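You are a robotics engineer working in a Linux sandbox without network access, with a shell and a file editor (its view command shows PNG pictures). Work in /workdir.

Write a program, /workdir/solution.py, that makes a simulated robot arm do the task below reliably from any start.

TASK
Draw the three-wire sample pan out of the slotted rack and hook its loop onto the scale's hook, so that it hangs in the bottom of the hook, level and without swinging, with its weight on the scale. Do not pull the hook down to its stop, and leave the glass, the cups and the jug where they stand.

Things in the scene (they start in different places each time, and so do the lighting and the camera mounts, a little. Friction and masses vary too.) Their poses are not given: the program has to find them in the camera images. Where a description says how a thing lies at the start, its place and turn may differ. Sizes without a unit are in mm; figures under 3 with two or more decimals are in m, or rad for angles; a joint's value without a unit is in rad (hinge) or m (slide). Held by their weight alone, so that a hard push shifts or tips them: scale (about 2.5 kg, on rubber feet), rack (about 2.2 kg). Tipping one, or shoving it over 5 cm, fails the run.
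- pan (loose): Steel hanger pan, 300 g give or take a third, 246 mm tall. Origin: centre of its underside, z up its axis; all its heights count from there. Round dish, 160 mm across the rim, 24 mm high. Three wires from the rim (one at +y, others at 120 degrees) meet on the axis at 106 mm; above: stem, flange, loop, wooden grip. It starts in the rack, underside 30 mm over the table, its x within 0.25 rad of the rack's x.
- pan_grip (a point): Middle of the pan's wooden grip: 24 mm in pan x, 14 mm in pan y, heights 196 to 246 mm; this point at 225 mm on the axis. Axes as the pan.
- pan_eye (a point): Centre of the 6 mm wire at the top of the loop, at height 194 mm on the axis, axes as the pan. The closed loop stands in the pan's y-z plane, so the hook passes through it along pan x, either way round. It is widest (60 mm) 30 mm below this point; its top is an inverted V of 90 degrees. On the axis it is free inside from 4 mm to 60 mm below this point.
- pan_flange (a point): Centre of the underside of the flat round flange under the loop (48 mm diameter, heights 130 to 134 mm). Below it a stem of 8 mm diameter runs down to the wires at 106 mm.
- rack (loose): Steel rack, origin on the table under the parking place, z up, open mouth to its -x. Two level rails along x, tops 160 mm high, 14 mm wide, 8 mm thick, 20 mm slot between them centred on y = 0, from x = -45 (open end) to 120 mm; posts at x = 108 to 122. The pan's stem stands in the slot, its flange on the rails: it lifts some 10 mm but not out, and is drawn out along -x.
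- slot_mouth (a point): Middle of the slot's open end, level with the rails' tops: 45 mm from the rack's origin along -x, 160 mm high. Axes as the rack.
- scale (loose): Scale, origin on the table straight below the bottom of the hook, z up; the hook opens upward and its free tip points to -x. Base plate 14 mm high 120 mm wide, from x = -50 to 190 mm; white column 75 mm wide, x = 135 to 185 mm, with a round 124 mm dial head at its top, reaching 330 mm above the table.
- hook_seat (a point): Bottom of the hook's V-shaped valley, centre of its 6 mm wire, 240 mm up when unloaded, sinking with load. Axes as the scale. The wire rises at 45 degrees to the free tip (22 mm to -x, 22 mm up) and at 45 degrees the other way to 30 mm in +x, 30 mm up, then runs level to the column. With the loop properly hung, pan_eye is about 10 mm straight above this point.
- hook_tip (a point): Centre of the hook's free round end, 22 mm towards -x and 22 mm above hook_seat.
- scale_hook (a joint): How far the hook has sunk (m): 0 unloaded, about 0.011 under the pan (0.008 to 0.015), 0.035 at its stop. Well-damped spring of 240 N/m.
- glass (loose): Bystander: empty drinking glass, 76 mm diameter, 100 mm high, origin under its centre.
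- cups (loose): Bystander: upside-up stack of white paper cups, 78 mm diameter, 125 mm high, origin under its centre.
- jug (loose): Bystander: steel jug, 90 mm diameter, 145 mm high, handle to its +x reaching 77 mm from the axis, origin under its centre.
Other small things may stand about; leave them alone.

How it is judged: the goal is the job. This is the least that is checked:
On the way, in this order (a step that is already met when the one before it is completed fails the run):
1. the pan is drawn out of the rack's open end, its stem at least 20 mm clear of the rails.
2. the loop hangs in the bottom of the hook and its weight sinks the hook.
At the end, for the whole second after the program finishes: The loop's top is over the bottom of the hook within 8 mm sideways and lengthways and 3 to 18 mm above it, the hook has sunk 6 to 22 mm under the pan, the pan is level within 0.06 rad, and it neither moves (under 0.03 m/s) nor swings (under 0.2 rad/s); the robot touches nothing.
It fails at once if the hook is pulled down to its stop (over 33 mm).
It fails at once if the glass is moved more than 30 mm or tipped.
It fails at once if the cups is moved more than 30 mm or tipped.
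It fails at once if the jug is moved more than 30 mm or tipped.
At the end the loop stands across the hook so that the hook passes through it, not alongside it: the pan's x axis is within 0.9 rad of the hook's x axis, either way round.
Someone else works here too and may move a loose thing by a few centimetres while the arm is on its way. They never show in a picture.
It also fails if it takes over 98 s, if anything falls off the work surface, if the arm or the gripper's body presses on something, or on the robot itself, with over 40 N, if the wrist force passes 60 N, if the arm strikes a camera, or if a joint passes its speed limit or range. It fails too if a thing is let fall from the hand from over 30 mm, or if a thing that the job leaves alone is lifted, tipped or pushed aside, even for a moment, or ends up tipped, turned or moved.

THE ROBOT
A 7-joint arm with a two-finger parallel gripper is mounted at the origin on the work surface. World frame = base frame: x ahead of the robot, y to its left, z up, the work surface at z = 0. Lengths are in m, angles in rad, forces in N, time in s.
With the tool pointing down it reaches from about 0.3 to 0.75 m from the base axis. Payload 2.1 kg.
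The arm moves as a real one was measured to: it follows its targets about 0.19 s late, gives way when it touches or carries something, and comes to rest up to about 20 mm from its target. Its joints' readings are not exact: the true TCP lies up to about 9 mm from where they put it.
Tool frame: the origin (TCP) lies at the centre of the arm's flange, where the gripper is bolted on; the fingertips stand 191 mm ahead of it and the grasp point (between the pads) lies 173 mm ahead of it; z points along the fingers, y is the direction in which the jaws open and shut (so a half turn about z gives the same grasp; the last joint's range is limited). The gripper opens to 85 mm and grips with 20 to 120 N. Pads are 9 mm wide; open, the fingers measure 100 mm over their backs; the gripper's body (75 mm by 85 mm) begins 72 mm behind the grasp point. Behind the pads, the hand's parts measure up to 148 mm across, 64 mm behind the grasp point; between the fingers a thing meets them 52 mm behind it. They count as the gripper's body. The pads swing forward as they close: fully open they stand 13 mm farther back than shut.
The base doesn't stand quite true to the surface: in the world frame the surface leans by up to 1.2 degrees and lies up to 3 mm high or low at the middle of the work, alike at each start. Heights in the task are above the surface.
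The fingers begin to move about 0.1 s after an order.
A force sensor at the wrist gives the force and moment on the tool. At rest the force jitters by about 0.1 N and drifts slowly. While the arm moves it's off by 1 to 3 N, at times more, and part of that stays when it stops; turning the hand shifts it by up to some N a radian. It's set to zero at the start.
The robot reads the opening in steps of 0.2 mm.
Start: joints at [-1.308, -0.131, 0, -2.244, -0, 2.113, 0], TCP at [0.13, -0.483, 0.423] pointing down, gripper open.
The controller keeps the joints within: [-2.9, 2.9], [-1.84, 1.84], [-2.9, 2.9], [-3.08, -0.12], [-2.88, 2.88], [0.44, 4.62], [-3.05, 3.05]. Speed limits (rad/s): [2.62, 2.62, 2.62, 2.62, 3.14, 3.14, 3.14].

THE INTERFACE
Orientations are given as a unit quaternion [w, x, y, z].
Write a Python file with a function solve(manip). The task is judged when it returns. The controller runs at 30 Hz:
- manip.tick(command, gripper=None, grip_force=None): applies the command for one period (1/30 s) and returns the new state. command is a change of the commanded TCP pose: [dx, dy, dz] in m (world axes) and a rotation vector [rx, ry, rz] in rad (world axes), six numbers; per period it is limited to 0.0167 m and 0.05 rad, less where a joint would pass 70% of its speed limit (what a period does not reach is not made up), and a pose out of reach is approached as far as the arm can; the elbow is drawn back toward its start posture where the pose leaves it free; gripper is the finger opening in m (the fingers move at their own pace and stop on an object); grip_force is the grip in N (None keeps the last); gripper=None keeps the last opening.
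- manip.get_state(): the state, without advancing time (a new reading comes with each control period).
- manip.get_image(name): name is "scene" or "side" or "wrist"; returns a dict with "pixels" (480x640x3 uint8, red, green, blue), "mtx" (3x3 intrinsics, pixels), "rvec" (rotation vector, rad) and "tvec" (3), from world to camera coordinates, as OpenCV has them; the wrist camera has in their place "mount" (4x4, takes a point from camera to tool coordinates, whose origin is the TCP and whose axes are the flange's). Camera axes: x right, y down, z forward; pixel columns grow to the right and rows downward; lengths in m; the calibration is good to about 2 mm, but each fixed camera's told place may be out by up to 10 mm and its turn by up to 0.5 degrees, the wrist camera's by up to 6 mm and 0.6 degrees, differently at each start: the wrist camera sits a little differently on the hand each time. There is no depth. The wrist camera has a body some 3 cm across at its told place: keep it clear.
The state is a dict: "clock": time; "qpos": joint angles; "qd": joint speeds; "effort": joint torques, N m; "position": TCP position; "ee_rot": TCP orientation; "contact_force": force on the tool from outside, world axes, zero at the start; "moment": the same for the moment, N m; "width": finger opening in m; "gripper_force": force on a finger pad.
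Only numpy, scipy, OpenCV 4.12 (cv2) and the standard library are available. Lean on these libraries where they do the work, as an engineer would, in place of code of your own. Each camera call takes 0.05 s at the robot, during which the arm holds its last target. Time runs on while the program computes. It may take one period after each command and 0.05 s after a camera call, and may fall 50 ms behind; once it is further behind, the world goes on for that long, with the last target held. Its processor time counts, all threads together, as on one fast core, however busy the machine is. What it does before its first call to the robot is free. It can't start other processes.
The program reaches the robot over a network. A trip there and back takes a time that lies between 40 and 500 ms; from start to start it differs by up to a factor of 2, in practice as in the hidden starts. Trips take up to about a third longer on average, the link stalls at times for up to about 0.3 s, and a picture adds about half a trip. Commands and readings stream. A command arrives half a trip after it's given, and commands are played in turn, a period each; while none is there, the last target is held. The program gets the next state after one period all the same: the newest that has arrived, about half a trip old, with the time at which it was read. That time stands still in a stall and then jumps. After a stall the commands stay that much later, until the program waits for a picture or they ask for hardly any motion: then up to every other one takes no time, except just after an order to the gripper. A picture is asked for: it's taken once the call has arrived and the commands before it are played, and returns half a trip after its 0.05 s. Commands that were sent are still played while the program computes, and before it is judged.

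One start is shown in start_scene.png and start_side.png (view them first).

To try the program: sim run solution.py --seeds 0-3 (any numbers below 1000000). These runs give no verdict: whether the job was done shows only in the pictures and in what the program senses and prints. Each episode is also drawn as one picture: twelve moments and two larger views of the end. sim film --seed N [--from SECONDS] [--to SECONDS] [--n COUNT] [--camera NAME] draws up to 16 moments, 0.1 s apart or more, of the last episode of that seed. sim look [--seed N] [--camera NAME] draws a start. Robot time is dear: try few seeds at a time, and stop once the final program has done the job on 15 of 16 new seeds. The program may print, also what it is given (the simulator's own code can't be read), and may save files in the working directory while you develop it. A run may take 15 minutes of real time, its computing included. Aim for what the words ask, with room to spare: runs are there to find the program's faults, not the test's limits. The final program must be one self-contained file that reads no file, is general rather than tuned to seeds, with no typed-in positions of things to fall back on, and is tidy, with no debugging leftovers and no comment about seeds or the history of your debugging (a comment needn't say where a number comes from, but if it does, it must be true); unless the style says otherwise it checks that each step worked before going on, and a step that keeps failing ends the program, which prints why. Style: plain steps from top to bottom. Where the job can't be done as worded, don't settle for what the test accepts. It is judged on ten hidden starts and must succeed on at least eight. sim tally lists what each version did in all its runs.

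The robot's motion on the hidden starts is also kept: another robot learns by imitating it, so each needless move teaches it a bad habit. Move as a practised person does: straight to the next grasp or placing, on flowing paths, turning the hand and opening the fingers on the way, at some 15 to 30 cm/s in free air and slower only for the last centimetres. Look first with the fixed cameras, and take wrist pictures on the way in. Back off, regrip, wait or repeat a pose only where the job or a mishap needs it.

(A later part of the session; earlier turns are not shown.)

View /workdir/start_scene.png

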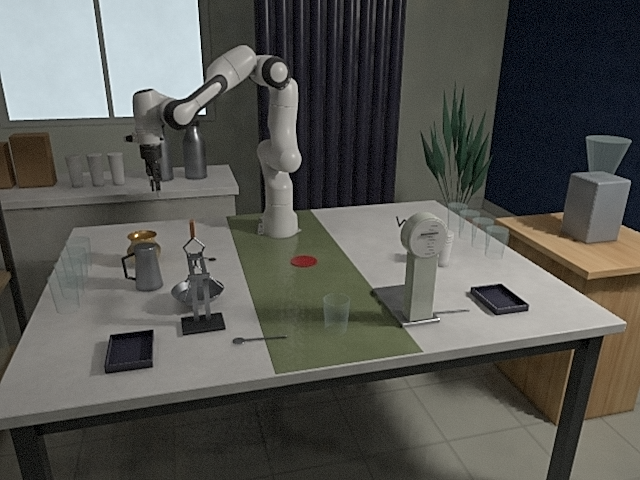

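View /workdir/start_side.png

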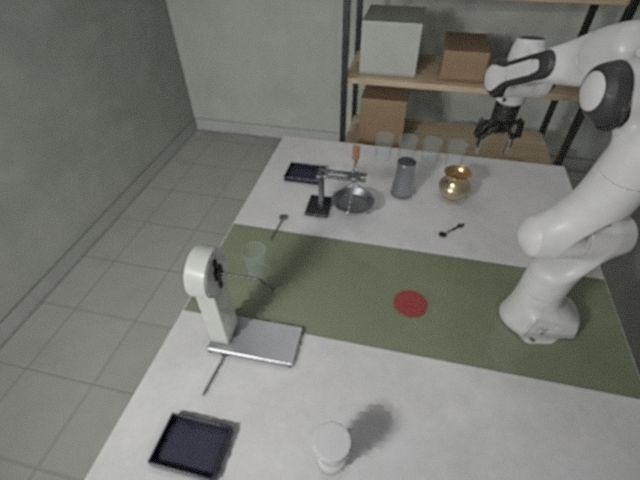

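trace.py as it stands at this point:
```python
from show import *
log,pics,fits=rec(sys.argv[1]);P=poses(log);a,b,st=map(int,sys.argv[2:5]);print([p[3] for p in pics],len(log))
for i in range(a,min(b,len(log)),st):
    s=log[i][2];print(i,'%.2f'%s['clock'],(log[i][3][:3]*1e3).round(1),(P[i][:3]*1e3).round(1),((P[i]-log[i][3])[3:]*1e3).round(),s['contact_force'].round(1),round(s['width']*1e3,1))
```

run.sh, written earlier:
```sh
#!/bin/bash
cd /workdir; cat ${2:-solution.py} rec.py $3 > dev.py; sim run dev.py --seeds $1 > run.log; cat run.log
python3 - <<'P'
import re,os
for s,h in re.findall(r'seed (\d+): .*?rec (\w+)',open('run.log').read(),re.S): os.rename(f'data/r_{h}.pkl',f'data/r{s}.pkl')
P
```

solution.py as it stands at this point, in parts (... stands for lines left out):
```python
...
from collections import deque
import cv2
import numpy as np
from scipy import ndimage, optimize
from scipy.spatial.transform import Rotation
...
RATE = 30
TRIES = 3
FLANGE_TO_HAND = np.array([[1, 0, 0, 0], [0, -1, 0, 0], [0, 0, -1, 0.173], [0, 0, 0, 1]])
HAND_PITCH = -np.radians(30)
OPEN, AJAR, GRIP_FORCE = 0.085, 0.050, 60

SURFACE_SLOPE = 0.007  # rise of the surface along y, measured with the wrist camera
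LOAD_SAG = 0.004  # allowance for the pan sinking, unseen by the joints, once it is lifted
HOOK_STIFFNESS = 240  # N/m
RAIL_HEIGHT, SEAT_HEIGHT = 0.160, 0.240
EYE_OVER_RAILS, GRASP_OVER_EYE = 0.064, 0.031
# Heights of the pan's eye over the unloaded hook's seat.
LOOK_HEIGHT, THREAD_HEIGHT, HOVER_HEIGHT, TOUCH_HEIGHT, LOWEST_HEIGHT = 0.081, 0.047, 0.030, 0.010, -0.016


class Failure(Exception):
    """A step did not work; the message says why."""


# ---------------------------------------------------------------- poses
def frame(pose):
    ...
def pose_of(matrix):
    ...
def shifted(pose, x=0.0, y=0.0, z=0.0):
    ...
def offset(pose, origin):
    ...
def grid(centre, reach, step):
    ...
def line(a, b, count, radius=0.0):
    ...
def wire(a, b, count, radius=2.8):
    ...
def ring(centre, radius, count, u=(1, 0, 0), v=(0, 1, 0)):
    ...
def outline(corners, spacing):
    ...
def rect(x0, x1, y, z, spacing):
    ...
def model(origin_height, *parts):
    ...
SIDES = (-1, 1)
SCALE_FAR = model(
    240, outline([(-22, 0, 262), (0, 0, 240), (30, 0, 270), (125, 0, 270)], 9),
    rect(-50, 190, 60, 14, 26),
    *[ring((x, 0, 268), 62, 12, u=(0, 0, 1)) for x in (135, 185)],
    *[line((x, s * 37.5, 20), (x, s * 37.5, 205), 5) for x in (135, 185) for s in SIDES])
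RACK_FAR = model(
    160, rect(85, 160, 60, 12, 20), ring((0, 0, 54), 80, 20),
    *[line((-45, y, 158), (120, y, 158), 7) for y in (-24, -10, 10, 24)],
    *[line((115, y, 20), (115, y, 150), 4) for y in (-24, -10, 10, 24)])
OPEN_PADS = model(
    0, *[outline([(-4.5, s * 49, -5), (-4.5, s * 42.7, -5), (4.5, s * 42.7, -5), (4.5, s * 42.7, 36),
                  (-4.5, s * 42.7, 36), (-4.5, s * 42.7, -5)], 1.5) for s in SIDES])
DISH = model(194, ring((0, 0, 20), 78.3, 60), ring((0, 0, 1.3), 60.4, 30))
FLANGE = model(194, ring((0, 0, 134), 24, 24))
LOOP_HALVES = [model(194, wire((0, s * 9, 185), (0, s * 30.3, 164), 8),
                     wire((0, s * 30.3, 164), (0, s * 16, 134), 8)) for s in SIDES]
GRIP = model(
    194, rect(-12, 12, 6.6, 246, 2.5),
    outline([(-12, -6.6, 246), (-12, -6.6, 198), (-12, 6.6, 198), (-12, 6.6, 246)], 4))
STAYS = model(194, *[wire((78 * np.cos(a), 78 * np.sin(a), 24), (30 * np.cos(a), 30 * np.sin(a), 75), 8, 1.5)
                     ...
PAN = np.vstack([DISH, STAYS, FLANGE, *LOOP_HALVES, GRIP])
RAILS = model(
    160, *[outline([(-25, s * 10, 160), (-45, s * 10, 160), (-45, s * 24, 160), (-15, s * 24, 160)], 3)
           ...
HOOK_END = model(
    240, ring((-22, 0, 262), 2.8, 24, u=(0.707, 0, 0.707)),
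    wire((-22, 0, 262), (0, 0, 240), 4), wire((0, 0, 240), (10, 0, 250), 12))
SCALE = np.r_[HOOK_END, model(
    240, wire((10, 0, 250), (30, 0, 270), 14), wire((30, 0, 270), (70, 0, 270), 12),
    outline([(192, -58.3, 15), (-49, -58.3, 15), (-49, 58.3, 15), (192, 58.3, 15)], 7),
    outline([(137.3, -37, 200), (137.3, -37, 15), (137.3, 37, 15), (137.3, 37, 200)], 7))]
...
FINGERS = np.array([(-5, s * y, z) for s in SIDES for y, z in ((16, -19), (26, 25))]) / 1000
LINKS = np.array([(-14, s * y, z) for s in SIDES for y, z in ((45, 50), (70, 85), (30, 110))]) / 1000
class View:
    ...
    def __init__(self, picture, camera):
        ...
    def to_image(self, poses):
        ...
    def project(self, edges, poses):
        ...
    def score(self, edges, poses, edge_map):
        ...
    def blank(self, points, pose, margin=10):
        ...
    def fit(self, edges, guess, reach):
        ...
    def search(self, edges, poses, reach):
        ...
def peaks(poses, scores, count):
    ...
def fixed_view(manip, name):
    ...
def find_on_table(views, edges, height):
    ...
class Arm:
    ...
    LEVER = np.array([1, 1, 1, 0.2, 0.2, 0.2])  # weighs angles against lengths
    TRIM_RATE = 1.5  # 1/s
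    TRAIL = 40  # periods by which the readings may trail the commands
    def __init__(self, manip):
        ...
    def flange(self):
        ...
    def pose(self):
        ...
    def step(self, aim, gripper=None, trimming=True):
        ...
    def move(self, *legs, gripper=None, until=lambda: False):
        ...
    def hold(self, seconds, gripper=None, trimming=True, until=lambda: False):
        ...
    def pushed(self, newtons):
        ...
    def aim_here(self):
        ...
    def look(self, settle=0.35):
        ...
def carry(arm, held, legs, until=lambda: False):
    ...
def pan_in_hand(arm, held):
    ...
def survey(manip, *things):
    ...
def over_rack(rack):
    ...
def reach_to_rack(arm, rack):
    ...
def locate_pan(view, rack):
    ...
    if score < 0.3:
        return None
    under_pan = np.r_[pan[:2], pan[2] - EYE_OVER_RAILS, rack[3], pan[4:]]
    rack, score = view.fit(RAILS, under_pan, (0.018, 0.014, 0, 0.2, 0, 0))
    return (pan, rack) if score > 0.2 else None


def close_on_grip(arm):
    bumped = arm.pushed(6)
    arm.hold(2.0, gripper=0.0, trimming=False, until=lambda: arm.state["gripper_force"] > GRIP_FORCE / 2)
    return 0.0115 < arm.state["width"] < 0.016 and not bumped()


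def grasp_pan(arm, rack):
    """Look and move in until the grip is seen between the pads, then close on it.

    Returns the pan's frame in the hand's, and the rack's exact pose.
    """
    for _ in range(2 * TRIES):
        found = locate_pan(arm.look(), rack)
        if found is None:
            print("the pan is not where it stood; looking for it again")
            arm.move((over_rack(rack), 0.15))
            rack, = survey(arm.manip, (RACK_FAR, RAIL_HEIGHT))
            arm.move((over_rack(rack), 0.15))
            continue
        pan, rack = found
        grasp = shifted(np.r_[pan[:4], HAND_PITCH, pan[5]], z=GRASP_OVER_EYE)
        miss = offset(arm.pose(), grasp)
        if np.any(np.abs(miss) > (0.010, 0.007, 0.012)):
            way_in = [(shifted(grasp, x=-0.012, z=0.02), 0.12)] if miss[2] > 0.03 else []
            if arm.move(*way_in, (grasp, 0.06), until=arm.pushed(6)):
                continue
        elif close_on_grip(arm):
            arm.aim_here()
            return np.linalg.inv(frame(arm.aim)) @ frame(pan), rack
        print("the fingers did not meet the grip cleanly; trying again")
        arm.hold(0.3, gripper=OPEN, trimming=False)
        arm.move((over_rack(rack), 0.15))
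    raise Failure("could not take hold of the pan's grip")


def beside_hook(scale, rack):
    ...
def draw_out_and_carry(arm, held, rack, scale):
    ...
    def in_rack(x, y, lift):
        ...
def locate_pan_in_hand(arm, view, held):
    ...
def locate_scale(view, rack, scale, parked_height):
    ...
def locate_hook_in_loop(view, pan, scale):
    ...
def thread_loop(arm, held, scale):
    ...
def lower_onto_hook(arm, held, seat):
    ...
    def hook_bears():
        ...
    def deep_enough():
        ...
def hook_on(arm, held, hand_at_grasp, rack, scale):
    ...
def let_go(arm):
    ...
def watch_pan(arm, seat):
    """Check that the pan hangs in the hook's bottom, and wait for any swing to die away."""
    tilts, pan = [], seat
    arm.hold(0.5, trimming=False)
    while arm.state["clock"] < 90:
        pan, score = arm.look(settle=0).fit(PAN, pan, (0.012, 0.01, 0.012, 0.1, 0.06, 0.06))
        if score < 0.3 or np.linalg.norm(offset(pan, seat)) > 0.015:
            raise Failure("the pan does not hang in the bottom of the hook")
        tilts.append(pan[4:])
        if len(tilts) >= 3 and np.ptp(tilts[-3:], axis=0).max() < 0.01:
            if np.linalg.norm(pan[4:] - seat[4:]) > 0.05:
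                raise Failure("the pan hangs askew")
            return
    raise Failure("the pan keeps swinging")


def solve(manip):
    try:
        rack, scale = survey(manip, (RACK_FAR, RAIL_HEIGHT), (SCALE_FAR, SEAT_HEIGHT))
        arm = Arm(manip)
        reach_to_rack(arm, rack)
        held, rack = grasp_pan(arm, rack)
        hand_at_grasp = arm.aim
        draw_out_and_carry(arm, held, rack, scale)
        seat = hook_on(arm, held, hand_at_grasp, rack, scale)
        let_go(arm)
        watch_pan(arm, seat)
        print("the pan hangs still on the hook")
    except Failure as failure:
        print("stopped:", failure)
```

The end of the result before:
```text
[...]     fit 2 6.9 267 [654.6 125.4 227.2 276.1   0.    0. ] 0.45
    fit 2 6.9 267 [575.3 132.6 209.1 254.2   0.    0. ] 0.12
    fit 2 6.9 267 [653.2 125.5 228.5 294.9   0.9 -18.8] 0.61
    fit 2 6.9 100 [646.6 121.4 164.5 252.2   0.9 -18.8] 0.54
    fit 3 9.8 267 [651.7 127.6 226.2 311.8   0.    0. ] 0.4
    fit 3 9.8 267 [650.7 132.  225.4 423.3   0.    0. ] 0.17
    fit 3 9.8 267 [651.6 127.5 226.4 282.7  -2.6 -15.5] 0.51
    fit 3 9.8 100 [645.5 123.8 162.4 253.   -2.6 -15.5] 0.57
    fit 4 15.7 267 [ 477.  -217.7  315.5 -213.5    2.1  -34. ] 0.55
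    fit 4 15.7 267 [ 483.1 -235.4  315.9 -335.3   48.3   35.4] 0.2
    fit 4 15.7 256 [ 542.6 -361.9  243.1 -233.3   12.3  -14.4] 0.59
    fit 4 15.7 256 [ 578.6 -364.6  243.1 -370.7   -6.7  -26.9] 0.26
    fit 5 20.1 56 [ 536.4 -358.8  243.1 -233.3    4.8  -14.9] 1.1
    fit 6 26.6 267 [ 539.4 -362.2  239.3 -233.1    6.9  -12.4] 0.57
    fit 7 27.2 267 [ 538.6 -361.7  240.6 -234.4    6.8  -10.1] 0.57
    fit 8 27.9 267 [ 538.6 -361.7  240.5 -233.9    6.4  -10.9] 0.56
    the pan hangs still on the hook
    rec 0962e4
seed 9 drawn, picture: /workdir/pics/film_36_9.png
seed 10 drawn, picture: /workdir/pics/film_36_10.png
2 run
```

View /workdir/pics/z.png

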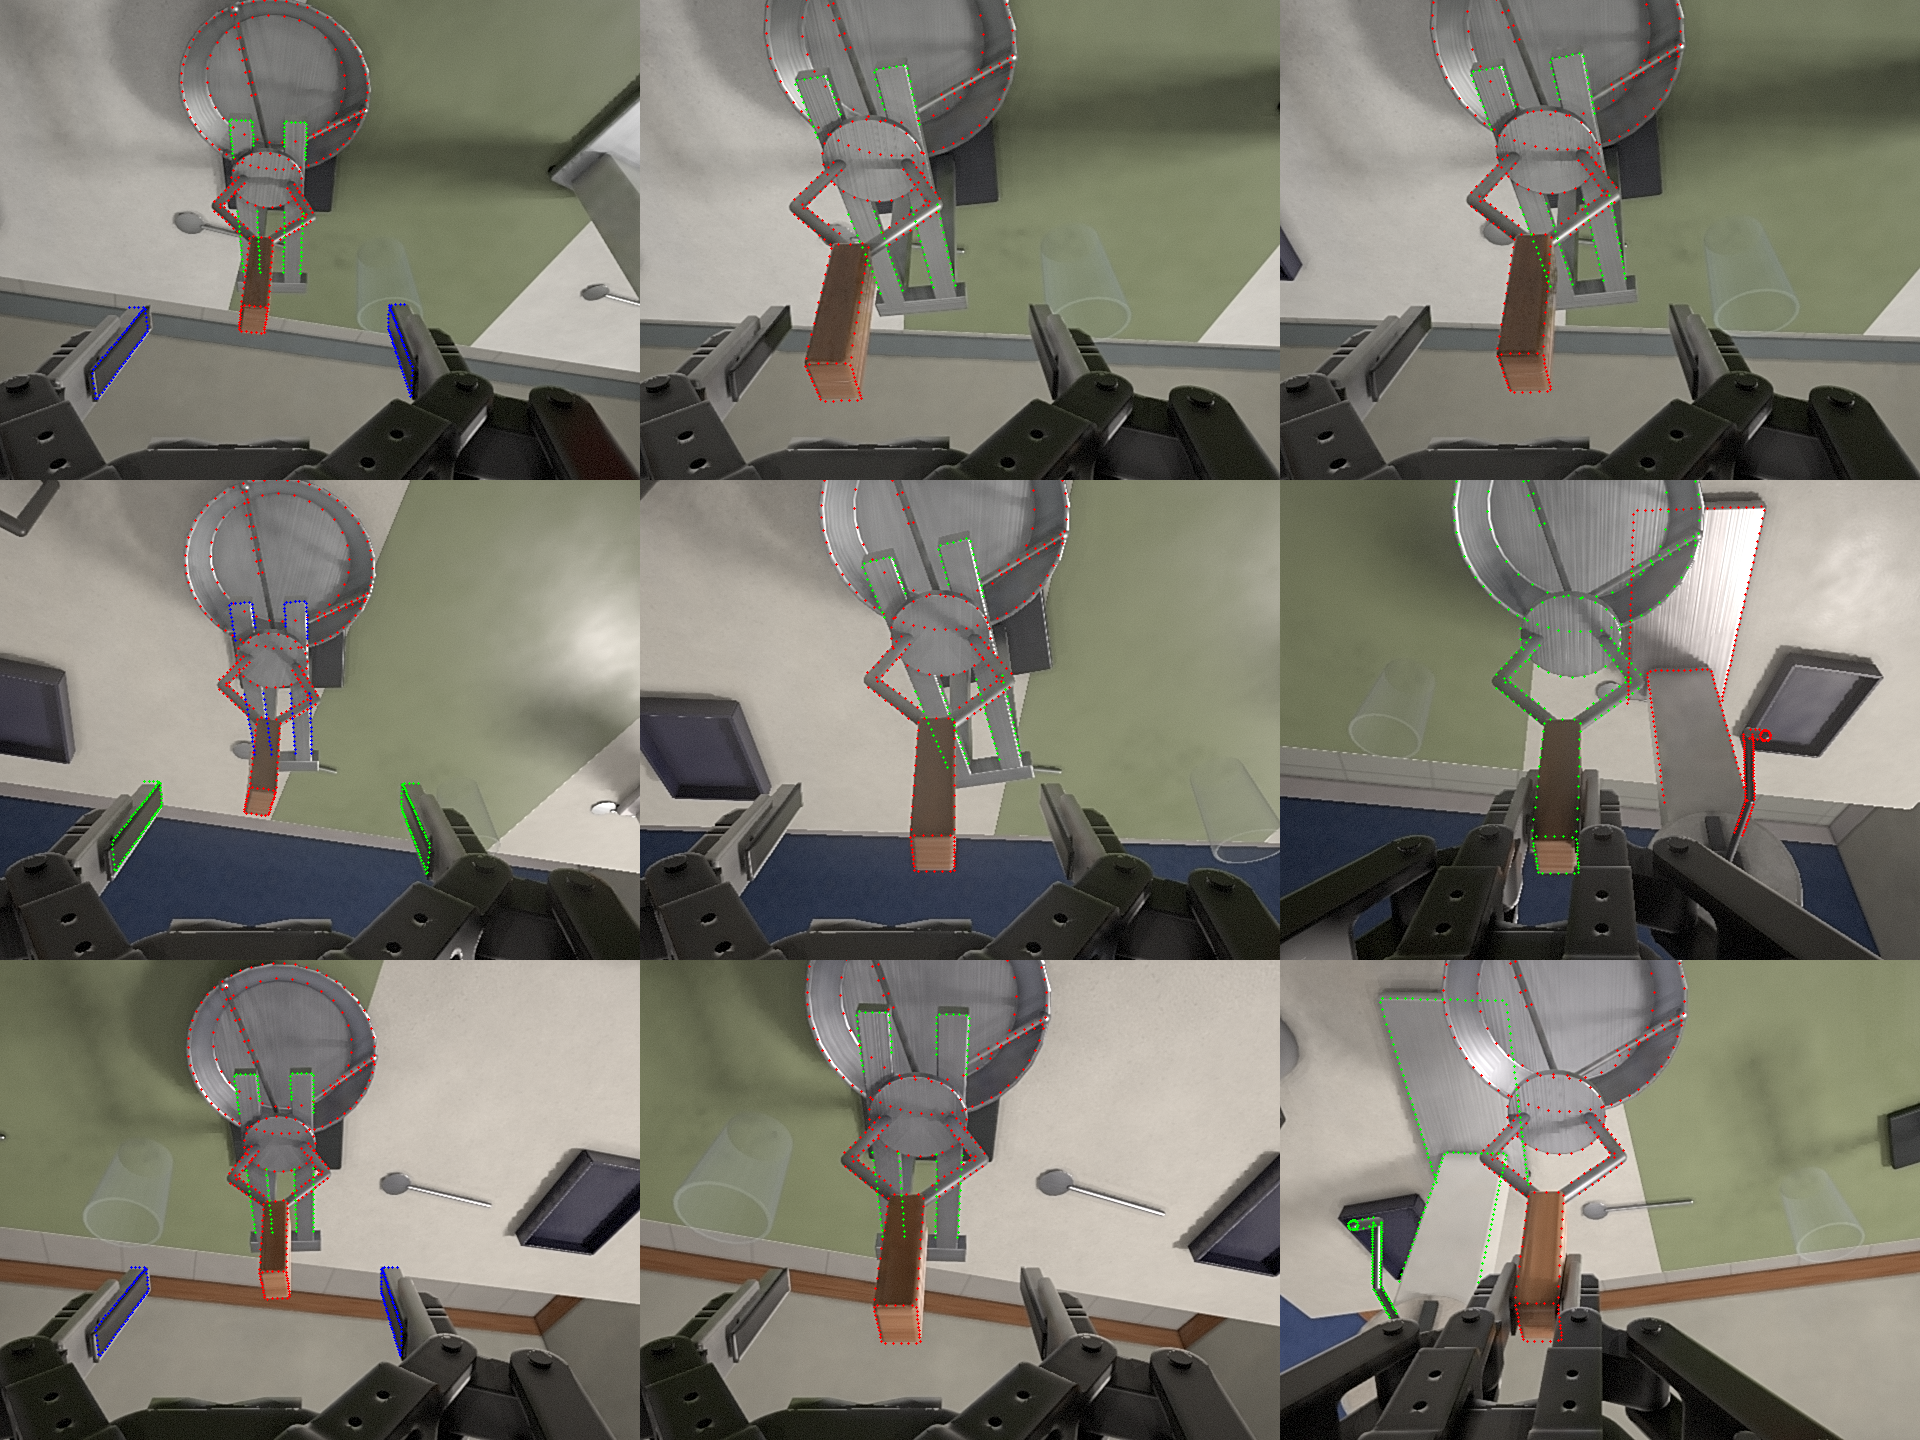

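```bash
cd /workdir; python3 - <<'E'
s=open('solution.py').read()
def rep(a,b):
    global s
    assert s.count(a)==1,a
    s=s.replace(a,b)
rep('''            return np.linalg.inv(frame(arm.aim)) @ frame(pan), rack
''','''            held = np.linalg.inv(frame(arm.aim)) @ frame(pan)
            held[1, 3] = 0  # the jaws have centred it
            return held, rack
''')
rep('''                raise Failure("the pan hangs askew")
            return
''','''                raise Failure("the pan hangs askew")
            print(f"the pan hangs still: eye {np.round(offset(pan, seat) * 1000)} mm from the unloaded seat, "
                  f"tilt {np.linalg.norm(pan[4:] - seat[4:]):.3f} rad, seen in {len(tilts)} pictures")
            return
''')
rep('''        print("the pan hangs still on the hook")
''','')
rep('''LOOK_HEIGHT, THREAD_HEIGHT, HOVER_HEIGHT, TOUCH_HEIGHT, LOWEST_HEIGHT = 0.081, 0.047, 0.030, 0.010, -0.016
''','''LOOK_HEIGHT = 0.081  # looking at the hook from beside it
THREAD_HEIGHT = 0.047  # the hook's tip passes near the loop's widest part
HOVER_HEIGHT = 0.030  # threaded, still clear of the wire
TOUCH_HEIGHT = 0.010  # the loop meets the bottom of the hook
LOWEST_HEIGHT = -0.016  # short of the hook's stop
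''')
rep("def close_on_grip(arm):\n",'def close_on_grip(arm):\n    """Shut the jaws. True if they hold something as thick as the grip and nothing pushes the hand."""\n')
open('solution.py','w').write(s)
E
sed -i "\$d" inj.py; echo "_once('locate_scale',lambda r:shifted(r,y=-.024,z=-.004))" >> inj.py; ./run.sh 15 solution.py inj.py | grep -v " 140 "; awk 'length>120' solution.py; sed -n '/^# -* moving/,$p' solution.py
```

```text
seed 15: ran (29.67 s, 3.67 s of it while the program computed)
  peaks (forces smoothed over 0.04 s; joint_speed as a share of its limit): {'wrist_N': 4.09, 'joint_speed': 0.25}
  printed:
    survey [ 670.  157.  160. -110.    0.    0.] [ 488. -271.  240. -320.    0.    0.]
    fit 2 7.1 267 [689.2 149.4 225.3 -46.    0.    0. ] 0.5
    fit 2 7.1 267 [698.1 164.8 211.2 280.    0.    0. ] 0.16
    fit 2 7.1 267 [685.5 150.2 228.2 -38.5 -18.4 -18.7] 0.65
    fit 2 7.1 100 [679.8 149.  164.2 -87.6 -18.4 -18.7] 0.54
    fit 3 10.0 267 [687.8 148.  225.1 -48.7   0.    0. ] 0.33
    fit 3 10.0 267 [ 719.5  201.2  232.3 -445.7    0.     0. ] 0.1
    fit 3 10.0 267 [685.5 149.4 227.5 -59.6 -14.6 -20. ] 0.47
    fit 3 10.0 100 [679.2 147.7 163.5 -92.2 -14.6 -20. ] 0.49
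    fit 4 16.0 267 [ 447.8 -145.1  317.8 -305.4   -9.4  -17.7] 0.42
    fit 4 16.0 267 [ 454.8 -162.4  315.8 -302.8   37.2   47.1] 0.21
    fit 4 16.0 256 [ 502.6 -286.   243.4 -305.1   -0.6   -8.8] 0.51
    fit 4 16.0 256 [ 496.2 -202.   243.4 -286.2  -14.   -22.1] 0.07
    INJECT locate_scale
    fit 5 20.6 56 [ 498.1 -283.9  239.4 -305.1   -7.6  -14.4] 0.6
    fit 6 27.0 267 [ 496.8 -287.   240.5 -327.3   -3.2    4.6] 0.46
    fit 7 27.5 267 [ 497.6 -287.4  239.7 -337.4    4.6    7. ] 0.46
    fit 8 28.1 267 [ 498.2 -287.6  239.  -337.2    6.7    8.6] 0.46
    the pan hangs still: eye [ 1. -4. -0.] mm from the unloaded seat, tilt 0.027 rad, seen in 3 pictures
    rec bc900c
seed 15 drawn, picture: /workdir/pics/film_37_15.png
1 run
# ---------------------------------------------------------------- moving

class Arm:
    """Leads the hand along smooth paths and trims out the arm's sag and friction."""

    LEVER = np.array([1, 1, 1, 0.2, 0.2, 0.2])  # weighs angles against lengths
    TRIM_RATE = 1.5  # 1/s
    TRAIL = 40  # periods by which the readings may trail the commands

    def __init__(self, manip):
        self.manip = manip
        self.state = manip.get_state()
        self.force = np.array(self.state["contact_force"])
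        self.aim, self.sent = self.pose(), self.flange()
        self.trail = deque([self.aim], maxlen=self.TRAIL)
        self.trim = np.zeros(6)
        self.mount = None  # the wrist camera's frame in the hand's

    def flange(self):
        matrix = np.eye(4)
        matrix[:3, :3] = Rotation.from_quat(np.roll(self.state["ee_rot"], -1)).as_matrix()
        matrix[:3, 3] = self.state["position"]
        return matrix

    def pose(self):
        return pose_of(self.flange() @ FLANGE_TO_HAND)

    def step(self, aim, gripper=None, trimming=True):
        self.aim = aim
        self.trail.append(aim)
        if trimming:
            # The readings are late, so the error counts from the nearest of the recent aims.
            errors = np.array(self.trail) - self.pose()
            error = errors[np.linalg.norm(errors * self.LEVER, axis=1).argmin()]
            most = 0.006 / self.LEVER
            self.trim += np.clip(error, -most, most) * self.TRIM_RATE / RATE
            self.trim = np.clip(self.trim, -4 * most, 4 * most)
        target = frame(aim + self.trim) @ np.linalg.inv(FLANGE_TO_HAND)
        turn = Rotation.from_matrix(target[:3, :3] @ self.sent[:3, :3].T).as_rotvec()
        self.state = self.manip.tick(np.r_[target[:3, 3] - self.sent[:3, 3], turn],
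                                     gripper=gripper, grip_force=GRIP_FORCE)
        self.sent = target
        self.force = 0.7 * self.force + 0.3 * np.array(self.state["contact_force"])

    def move(self, *legs, gripper=None, until=lambda: False):
        """Run through (pose, speed) legs with rounded corners. False if `until` cut it short."""
        poses, times = [self.aim], [0.0]
        for pose, speed in legs:
            times.append(times[-1] + np.linalg.norm((pose - poses[-1]) * self.LEVER) / speed + 1e-3)
            poses.append(pose)
        ticks = np.arange(-8, times[-1] * RATE + 9) / RATE
        path = np.column_stack([np.interp(ticks, times, column) for column in np.transpose(poses)])
        for aim in ndimage.gaussian_filter1d(path, 4, axis=0, mode="nearest", radius=8):
            self.step(aim, gripper)
            gripper = None
            if until():
                return False
        return True

    def hold(self, seconds, gripper=None, trimming=True, until=lambda: False):
        for _ in range(round(seconds * RATE)):
            self.step(self.aim, gripper, trimming)
            gripper = None
            if until():
                break

    def pushed(self, newtons):
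        """A test of whether the force on the hand has changed by that much from now on."""
        before = self.force
        return lambda: np.linalg.norm(self.force - before) > newtons

    def aim_here(self):
        """Take the hand's present pose as the aim, without moving it."""
        self.trim += self.aim - self.pose()
        self.aim = self.pose()
        self.trail.clear()

    def look(self, settle=0.35):
        """A wrist view. The first must show the open pads: they tell how the camera sits."""
        self.hold(settle)
        picture = self.manip.get_image("wrist")
        self.state = self.manip.get_state()
        self.trail.clear()
        view = View(picture, np.linalg.inv(FLANGE_TO_HAND) @ picture["mount"])
        if self.mount is None:
            places = grid(np.zeros(6), (0.01, 0.01, 0.008, 0), (0.001, 0.001, 0.002, 0))
            pads, score = view.search(OPEN_PADS, places, (0.002, 0.002, 0.004, 0.015, 0, 0))
            if score < 0.3:
                raise Failure("the wrist camera does not show the finger pads")
            self.mount = np.linalg.inv(frame(pads)) @ view.camera
        view.camera = frame(self.pose()) @ self.mount
        return view


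def carry(arm, held, legs, until=lambda: False):
    """Like Arm.move, for poses of the pan; `held` is the pan's frame in the hand's."""
    return arm.move(*[(pose_of(frame(pan) @ np.linalg.inv(held)), speed) for pan, speed in legs], until=until)


def pan_in_hand(arm, held):
    return pose_of(frame(arm.pose()) @ held)


# ---------------------------------------------------------------- the steps

def survey(manip, *things):
    """Rough poses of (edge model, height) things from the fixed cameras."""
    for _ in range(TRIES):
        views = [fixed_view(manip, name) for name in ("scene", "side")]
        poses, scores = zip(*[find_on_table(views, *thing) for thing in things])
        if min(scores) > 0.2:
            return poses
    raise Failure("the fixed cameras do not show the rack or the scale")


def over_rack(rack):
    """The hand's pose for looking at the pan in its rack."""
    return shifted(np.r_[rack[:4], HAND_PITCH, 0], x=-0.055, z=0.16)


def reach_to_rack(arm, rack):
    """Arch over the table, above the scale's height, to look at the pan."""
    start, goal = arm.aim, over_rack(rack)
    rise, descent = start + 0.35 * (goal - start), start + 0.85 * (goal - start)
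    rise[2] = descent[2] = 0.34
    arm.move((rise, 0.28), (descent, 0.28), (goal, 0.16))


def locate_pan(view, rack):
    """Exact poses of pan and rack, or None if the view does not show them."""
    places = grid(shifted(np.r_[rack[:4], 0, 0], z=EYE_OVER_RAILS), (0.072, 0.072, 0, 0.3), (0.004, 0.004, 0, 0.1))
    pan, _ = view.search(PAN, places, (0.015, 0.008, 0.015, 0.15, 0, 0))
    pan, score = view.fit(PAN, pan, (0.005, 0.003, 0.005, 0.05, 0.035, 0.035))
    if score < 0.3:
        return None
    under_pan = np.r_[pan[:2], pan[2] - EYE_OVER_RAILS, rack[3], pan[4:]]
    rack, score = view.fit(RAILS, under_pan, (0.018, 0.014, 0, 0.2, 0, 0))
    return (pan, rack) if score > 0.2 else None


def close_on_grip(arm):
    """Shut the jaws. True if they hold something as thick as the grip and nothing pushes the hand."""
    bumped = arm.pushed(6)
    arm.hold(2.0, gripper=0.0, trimming=False, until=lambda: arm.state["gripper_force"] > GRIP_FORCE / 2)
    return 0.0115 < arm.state["width"] < 0.016 and not bumped()


def grasp_pan(arm, rack):
    """Look and move in until the grip is seen between the pads, then close on it.

    Returns the pan's frame in the hand's, and the rack's exact pose.
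    """
    for _ in range(2 * TRIES):
        found = locate_pan(arm.look(), rack)
        if found is None:
            print("the pan is not where it stood; looking for it again")
            arm.move((over_rack(rack), 0.15))
            rack, = survey(arm.manip, (RACK_FAR, RAIL_HEIGHT))
            arm.move((over_rack(rack), 0.15))
            continue
        pan, rack = found
        grasp = shifted(np.r_[pan[:4], HAND_PITCH, pan[5]], z=GRASP_OVER_EYE)
        miss = offset(arm.pose(), grasp)
        if np.any(np.abs(miss) > (0.010, 0.007, 0.012)):
            way_in = [(shifted(grasp, x=-0.012, z=0.02), 0.12)] if miss[2] > 0.03 else []
            if arm.move(*way_in, (grasp, 0.06), until=arm.pushed(6)):
                continue
        elif close_on_grip(arm):
            arm.aim_here()
            held = np.linalg.inv(frame(arm.aim)) @ frame(pan)
            held[1, 3] = 0  # the jaws have centred it
            return held, rack
        print("the fingers did not meet the grip cleanly; trying again")
        arm.hold(0.3, gripper=OPEN, trimming=False)
        arm.move((over_rack(rack), 0.15))
    raise Failure("could not take hold of the pan's grip")


def beside_hook(scale, rack):
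    """The pan's pose for looking at the hook: short of it, on the rack's side, clear of the rack."""
    side = np.sign(offset(rack, scale)[1])
    for aside in (0.10, 0.08, 0.06):
        pan = shifted(np.r_[scale[:4], rack[4:]], x=-0.075, y=side * aside, z=LOOK_HEIGHT)
        if abs(offset(pan, rack)[1]) > 0.135:
            break
    return pan


def draw_out_and_carry(arm, held, rack, scale):
    """Lift the flange off the rails, draw the stem out, and swing wide of the rails to the scale."""
    parked, goal = pan_in_hand(arm, held), beside_hook(scale, rack)

    def in_rack(x, y, lift):
        return np.r_[shifted(rack, x, y)[:2], parked[2] + lift, parked[3:]]

    ahead, aside, _ = offset(goal, rack)
    share = min(0.12 / abs(aside), 0.8)
    wide = in_rack(-0.1 + min(0, share * (ahead + 0.1)), share * aside, 0.085)
    wide[3:] += share * (goal - parked)[3:]
    slowing = goal + 0.03 * (wide - goal) / max(np.linalg.norm((wide - goal)[:3]), 0.03)
    legs = [(shifted(parked, z=0.005), 0.02), (in_rack(-0.06, 0, 0.005), 0.08), (in_rack(-0.1, 0, 0.025), 0.14),
            (wide, 0.22), (slowing, 0.26), (goal, 0.14)]
    arm.trim[2] += 0.008  # the arm gives way under the pan's weight
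    if not carry(arm, held, legs, until=arm.pushed(12)):
        arm.move((arm.pose(), 0.25))
        raise Failure("the pan caught on something on its way out of the rack")


def locate_pan_in_hand(arm, view, held):
    """The pan's frame in the hand's. Blanks pan and hand out of the view."""
    hand = arm.pose()
    places = grid(pan_in_hand(arm, held), (0.024, 0.024, 0.006, 0.1), (0.003, 0.003, 0.003, 0.1))
    pan, score = view.search(PAN, places, (0.007, 0.005, 0.007, 0.12, 0.05, 0.06))
    if score < 0.3 or arm.state["width"] < 0.010:
        raise Failure("the pan is not in the hand as it was grasped")
    for part in (DISH, FLANGE, GRIP):
        view.blank(part, pan)
    for part in LOOP_HALVES:
        view.blank(part, pan, margin=22)
    for part in (FINGERS, LINKS):
        view.blank(part, hand)
    return np.linalg.inv(frame(hand)) @ frame(pan)


def locate_scale(view, rack, scale, parked_height):
    """The scale's exact pose, or None if the view does not show it."""
    # One view shows the hook's height poorly; the height at which the pan's eye was parked tells it better.
    height = parked_height - EYE_OVER_RAILS - RAIL_HEIGHT + SEAT_HEIGHT + SURFACE_SLOPE * (scale[1] - rack[1])
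    places = grid(np.r_[scale[:2], height, scale[3], rack[4:]], (0.072, 0.072, 0, 0.2), (0.004, 0.004, 0, 0.04))
    scale, score = view.search(SCALE, places, (0.01, 0.008, 0, 0.05, 0.025, 0.025))
    # Rack and scale both stand level: their mean tilt is the one the pan will hang at.
    return np.r_[scale[:4], (scale[4:] + rack[4:]) / 2] if score > 0.3 else None


def locate_hook_in_loop(view, pan, scale):
    """The seat's pose as seen through the loop, or None if the hook is not within it."""
    view.blank(GRIP, pan)
    under_eye = np.r_[pan[:2], scale[2:]]
    places = grid(shifted(under_eye, x=-0.012), (0.024, 0.022, 0, 0), (0.0007, 0.0005, 0, 0))
    start, = peaks(places, view.score(HOOK_END, places, view.sharp), 1)
    seat, score = view.fit(HOOK_END, start, (0.001, 0.001, 0, 0, 0, 0))
    return seat if score > 0.45 else None


def thread_loop(arm, held, scale):
    """Pass the loop over the hook's tip. Returns the seat's pose as seen through the loop, or None."""
    legs = [(shifted(scale, x=-0.062, z=THREAD_HEIGHT), 0.15), (shifted(scale, x=-0.02, z=THREAD_HEIGHT), 0.05),
            (shifted(scale, z=HOVER_HEIGHT), 0.04)]
    if not carry(arm, held, legs, until=arm.pushed(3)):
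        return None
    return locate_hook_in_loop(arm.look(), pan_in_hand(arm, held), scale)


def lower_onto_hook(arm, held, seat):
    """Centre the loop and sink it into the hook. True if the hook's bottom then carries the pan."""
    carrying, blocked = arm.force[2], arm.pushed(3.5)
    astray = np.linalg.norm(offset(seat, pan_in_hand(arm, held))[:2])
    centred = shifted(seat, z=min(TOUCH_HEIGHT + astray, HOVER_HEIGHT))
    legs = [(centred, 0.035), (shifted(seat, z=TOUCH_HEIGHT), 0.03), (shifted(seat, z=LOWEST_HEIGHT), 0.015)]

    def hook_bears():
        return arm.force[2] - carrying > 1.2

    def deep_enough():
        return (frame(arm.aim) @ held)[2, 3] < seat[2] + TOUCH_HEIGHT - 0.008

    carry(arm, held, legs, until=lambda: blocked() or (hook_bears() and deep_enough()))
    arm.hold(0.5, trimming=False)
    # A loop that lands on a flank meets the hook too high up.
    met_at = pan_in_hand(arm, held)[2] - seat[2] + (arm.force[2] - carrying) / HOOK_STIFFNESS
    return hook_bears() and met_at < TOUCH_HEIGHT + 0.013


def hook_on(arm, held, hand_at_grasp, rack, scale):
    """Set the loop into the bottom of the hook. Returns the seat's pose."""
    for _ in range(TRIES):
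        view = arm.look()
        held = locate_pan_in_hand(arm, view, held)
        seen = locate_scale(view, rack, scale, (frame(hand_at_grasp) @ held)[2, 3] + LOAD_SAG)
        if seen is None:
            print("the scale is not where it stood; looking for it again")
            scale, = survey(arm.manip, (SCALE_FAR, SEAT_HEIGHT))
            way_back = []
        else:
            scale = seen
            seat = thread_loop(arm, held, scale)
            if seat is not None and lower_onto_hook(arm, held, seat):
                return seat
            print("the loop did not reach the bottom of the hook; backing off to look again")
            lifted = np.r_[pan_in_hand(arm, held)[:2], scale[2] + THREAD_HEIGHT, scale[3:]]
            way_back = [(lifted, 0.1), (shifted(lifted, x=-0.085 - offset(lifted, scale)[0]), 0.1)]
        carry(arm, held, way_back + [(beside_hook(scale, rack), 0.15)])
    raise Failure("could not set the loop into the hook")


def let_go(arm):
    """Ease the fingers off, so that the pan settles between them, and draw the hand back."""
    for width in np.linspace(0.012, 0.021, round(1.3 * RATE)):
        arm.step(arm.aim, gripper=width, trimming=False)
    arm.hold(0.3, gripper=AJAR, trimming=False)
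    arm.move((shifted(arm.aim, x=-0.035, z=0.06), 0.15))


def watch_pan(arm, seat):
    """Check that the pan hangs in the hook's bottom, and wait for any swing to die away."""
    tilts, pan = [], seat
    arm.hold(0.5, trimming=False)
    while arm.state["clock"] < 90:
        pan, score = arm.look(settle=0).fit(PAN, pan, (0.012, 0.01, 0.012, 0.1, 0.06, 0.06))
        if score < 0.3 or np.linalg.norm(offset(pan, seat)) > 0.015:
            raise Failure("the pan does not hang in the bottom of the hook")
        tilts.append(pan[4:])
        if len(tilts) >= 3 and np.ptp(tilts[-3:], axis=0).max() < 0.01:
            if np.linalg.norm(pan[4:] - seat[4:]) > 0.05:
                raise Failure("the pan hangs askew")
            print(f"the pan hangs still: eye {np.round(offset(pan, seat) * 1000)} mm from the unloaded seat, "
                  f"tilt {np.linalg.norm(pan[4:] - seat[4:]):.3f} rad, seen in {len(tilts)} pictures")
            return
    raise Failure("the pan keeps swinging")


def solve(manip):
    try:
        rack, scale = survey(manip, (RACK_FAR, RAIL_HEIGHT), (SCALE_FAR, SEAT_HEIGHT))
        arm = Arm(manip)
        reach_to_rack(arm, rack)
        held, rack = grasp_pan(arm, rack)
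        hand_at_grasp = arm.aim
        draw_out_and_carry(arm, held, rack, scale)
        seat = hook_on(arm, held, hand_at_grasp, rack, scale)
        let_go(arm)
        watch_pan(arm, seat)
    except Failure as failure:
        print("stopped:", failure)
```

```bash
cd /workdir; python3 - <<'E'
s=open('solution.py').read()
s=s.replace("def move(self, *legs, gripper=None, until","def move(self, *legs, until").replace('''            self.step(aim, gripper)
            gripper = None
            if until():
                return False''','''            self.step(aim)
            if until():
                return False''')
open('solution.py','w').write(s)
E
sed -i "\$d" inj.py; echo "_once('locate_scale',lambda r:shifted(r,y=.025,z=-.002))" >> inj.py; ./run.sh 2 solution.py inj.py | grep -v " 140 \| 267 "; python3 trace.py 2 370 520 5
```

```text
seed 2: ran (33.93 s, 2.22 s of it while the program computed)
  peaks (forces smoothed over 0.04 s; joint_speed as a share of its limit): {'wrist_N': 7.66, 'joint_speed': 0.31}
  printed:
    survey [ 524.  186.  160. -300.    0.    0.] [ 611. -173.  240. -260.    0.    0.]
    fit 2 6.2 100 [ 509.2  184.9  167.3 -286.9    0.1   -8.2] 0.4
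    fit 3 8.6 100 [ 513.4  183.5  165.6 -276.7   -3.5   -8.6] 0.43
    fit 4 14.2 256 [ 610.8 -177.4  244.7 -261.7    2.1   -2.5] 0.69
    fit 4 14.2 256 [ 605.7 -197.1  244.7 -129.4   19.8    5.3] 0.17
    INJECT locate_scale
    fit 5 18.0 56 [ 615.  -136.4  242.7 -261.7   -0.7   -5.5] 0.24
    the loop did not reach the bottom of the hook; backing off to look again
    fit 6 21.1 256 [ 604.  -179.2  244.2 -257.4    6.2   -4.4] 0.71
    fit 6 21.1 256 [ 643.3 -180.3  244.2 -432.5  -11.   -19.7] 0.23
    fit 7 25.3 56 [ 604.3 -181.5  244.2 -257.4    1.4   -6.5] 1.14
    the pan hangs still: eye [-0. -1. -8.] mm from the unloaded seat, tilt 0.009 rad, seen in 3 pictures
    rec fd6abe
seed 2 drawn, picture: /workdir/pics/film_38_2.png
1 run
[0, 0, 125, 177, 322, 411, 488, 587, 753, 753, 753] 753
370 16.13 [ 593.7 -146.3  325.9] [ 570.1 -137.3  326.2] [-2.  2.  7.] [-1.3  1.9 -3.6] 12.4
375 16.29 [ 600.  -148.   323.6] [ 575.4 -138.6  325.3] [-3.  1. 10.] [-0.5  1.9 -3.3] 12.4
380 16.47 [ 605.2 -149.4  319.7] [ 582.4 -141.3  324.8] [-3. -1. 10.] [-0.7  1.  -3.4] 12.4
385 16.63 [ 610.1 -150.7  315.4] [ 589.5 -143.9  323.6] [-2. -1.  8.] [-2.7  3.  -3.5] 12.4
390 16.79 [ 614.3 -151.8  311.7] [ 594.3 -144.2  319.5] [-3.  4.  8.] [-1.6  2.3 -3.8] 12.4
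395 16.96 [ 616.4 -152.4  309.8] [ 599.2 -145.1  315.1] [-2.  6.  5.] [-1.3  3.2 -3.8] 12.4
400 17.13 [ 616.8 -152.5  309.5] [ 603.7 -146.3  310.6] [-2.  9.  3.] [-1.8  3.2 -4.4] 12.4
405 17.30 [ 616.8 -152.5  309.5] [ 606.5 -147.1  307.7] [-2. 11.  2.] [-1.9  3.5 -4. ] 12.4
410 17.43 [ 616.8 -152.5  309.5] [ 608.3 -147.5  306.5] [-2. 12.  1.] [-2.2  3.8 -4.6] 12.4
415 18.16 [ 616.6 -152.3  310.2] [ 612.  -148.2  306.6] [-3. 11.  2.] [-2.5  4.5 -5.2] 12.4
420 18.33 [ 614.4 -150.8  315.1] [ 612.1 -148.3  306.7] [-4. 11.  2.] [-2.8  4.7 -5.3] 12.4
425 18.50 [ 606.8 -147.5  322.7] [ 612.3 -148.4  306.9] [-3. 11.  2.] [-2.8  5.2 -5.6] 12.4
430 18.68 [ 593.4 -143.3  326.2] [ 613.2 -148.7  308.3] [-3.  8.  2.] [-2.2  4.2 -6.3] 12.4
435 18.83 [ 577.5 -139.   326.5] [ 615.1 -149.1  311.6] [-2.  3.  1.] [-1.6  4.5 -6.4] 12.4
440 18.97 [ 561.5 -134.6  326.5] [ 616.  -149.   315.2] [-2. -3.  1.] [-1.8  4.9 -7. ] 12.4
445 19.16 [ 547.3 -128.9  327.1] [ 614.3 -148.2  326. ] [ -1. -20.   4.] [-0.1  2.2 -2.9] 12.4
450 19.33 [ 542.1 -116.7  330.8] [ 603.9 -151.   335.7] [ -4. -33.   5.] [-1.2  1.3 -2.9] 12.4
455 19.48 [547.1 -97.1 337.9] [ 594.9 -149.6  337.4] [ -5. -34.   8.] [ 0.9  2.2 -3. ] 12.4
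460 19.66 [555.4 -75.2 346. ] [ 583.1 -142.6  337.9] [ -0. -34.  11.] [ 0.3  1.6 -3.4] 12.4
465 19.82 [563.3 -54.3 353.8] [ 570.1 -136.1  337.3] [  6. -31.  11.] [-1.1  0.8 -3.4] 12.4
470 20.00 [568.6 -40.6 358.9] [ 565.5 -118.8  341. ] [ 30. -25.   3.] [-1.7 -0.5 -2.9] 12.4
475 20.17 [570.1 -36.5 360.4] [567.6 -93.2 344.8] [ 39. -21.   0.] [-0.8  1.6 -3.5] 12.4
480 20.33 [570.2 -36.4 360.5] [571.8 -68.6 350.8] [ 42. -14.  -3.] [-0.3  1.2 -3.4] 12.4
485 20.51 [570.2 -36.4 360.5] [575.5 -50.3 359.1] [ 40. -10.  -6.] [-1.5  2.7 -3.3] 12.4
490 21.52 [570.1 -36.6 360.4] [575.7 -41.3 359.8] [11. 10. -5.] [-0.7  1.7 -3.2] 12.4
495 21.70 [569.1 -41.2 359.3] [575.7 -41.4 359.8] [10. 10. -5.] [-0.6  1.6 -3.1] 12.4
500 21.86 [565.9 -56.4 355.4] [575.7 -41.4 359.9] [10.  9. -5.] [-0.5  1.6 -3.1] 12.4
505 22.02 [561.  -79.  349.7] [575.7 -41.4 359.9] [ 8.  8. -5.] [-0.7  1.4 -3.2] 12.4
510 22.16 [ 556.  -102.7  343.7] [575.6 -42.9 359.9] [ 5.  7. -5.] [-0.9  2.3 -2.8] 12.4
515 22.34 [ 550.9 -126.4  337.7] [572.7 -58.1 357.1] [-22.  13.   1.] [ 0.3  2.7 -2.4] 12.4
```

```bash
cd /workdir; python3 - <<'E'
s=open('solution.py').read()
def rep(a,b):
    global s
    assert s.count(a)==1,a
    s=s.replace(a,b)
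rep('''            lifted = np.r_[pan_in_hand(arm, held)[:2], scale[2] + THREAD_HEIGHT, scale[3:]]
            way_back = [(lifted, 0.1), (shifted(lifted, x=-0.085 - offset(lifted, scale)[0]), 0.1)]
''','''            x, y, z = offset(pan_in_hand(arm, held), scale)
            way_back = [(shifted(scale, x, y, max(z, HOVER_HEIGHT)), 0.08),
                        (shifted(scale, min(x, -0.02), y, THREAD_HEIGHT), 0.08),
                        (shifted(scale, -0.085, y, THREAD_HEIGHT), 0.12)]
''')
open('solution.py','w').write(s)
E
./run.sh 2 solution.py inj.py | grep -v " fit "; sim run solution.py --seeds 100-103
```

```text
seed 2: ran (33.89 s, 2.27 s of it while the program computed)
  peaks (forces smoothed over 0.04 s; joint_speed as a share of its limit): {'wrist_N': 8.15, 'joint_speed': 0.31}
  printed:
    survey [ 524.  186.  160. -300.    0.    0.] [ 611. -173.  240. -260.    0.    0.]
    INJECT locate_scale
    the loop did not reach the bottom of the hook; backing off to look again
    the pan hangs still: eye [ 3. -1. -9.] mm from the unloaded seat, tilt 0.009 rad, seen in 3 pictures
    rec fd6abe
seed 2 drawn, picture: /workdir/pics/film_39_2.png
1 run
seed 100: ran (27.07 s, 1.98 s of it while the program computed)
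  peaks (forces smoothed over 0.04 s; joint_speed as a share of its limit): {'wrist_N': 3.9, 'joint_speed': 0.24}
  printed:
    the pan hangs still: eye [ 1. -3. -7.] mm from the unloaded seat, tilt 0.007 rad, seen in 3 pictures
seed 101: ran (25.7 s, 1.71 s of it while the program computed)
  peaks (forces smoothed over 0.04 s; joint_speed as a share of its limit): {'wrist_N': 4.01, 'joint_speed': 0.2}
  printed:
    the pan hangs still: eye [ 2.  0. -3.] mm from the unloaded seat, tilt 0.009 rad, seen in 3 pictures
seed 102: ran (27.06 s, 1.46 s of it while the program computed)
  peaks (forces smoothed over 0.04 s; joint_speed as a share of its limit): {'wrist_N': 3.77, 'joint_speed': 0.28}
  printed:
    the pan hangs still: eye [ 5. -1. -6.] mm from the unloaded seat, tilt 0.024 rad, seen in 3 pictures
seed 103: ran (27.95 s, 2.09 s of it while the program computed)
  peaks (forces smoothed over 0.04 s; joint_speed as a share of its limit): {'wrist_N': 3.39, 'joint_speed': 0.24}
  printed:
    the pan hangs still: eye [ 4. -2. -2.] mm from the unloaded seat, tilt 0.008 rad, seen in 3 pictures
seed 100 drawn, picture: /workdir/pics/film_43_100.png
seed 101 drawn, picture: /workdir/pics/film_43_101.png
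seed 102 drawn, picture: /workdir/pics/film_43_102.png
seed 103 drawn, picture: /workdir/pics/film_43_103.png
4 run
```

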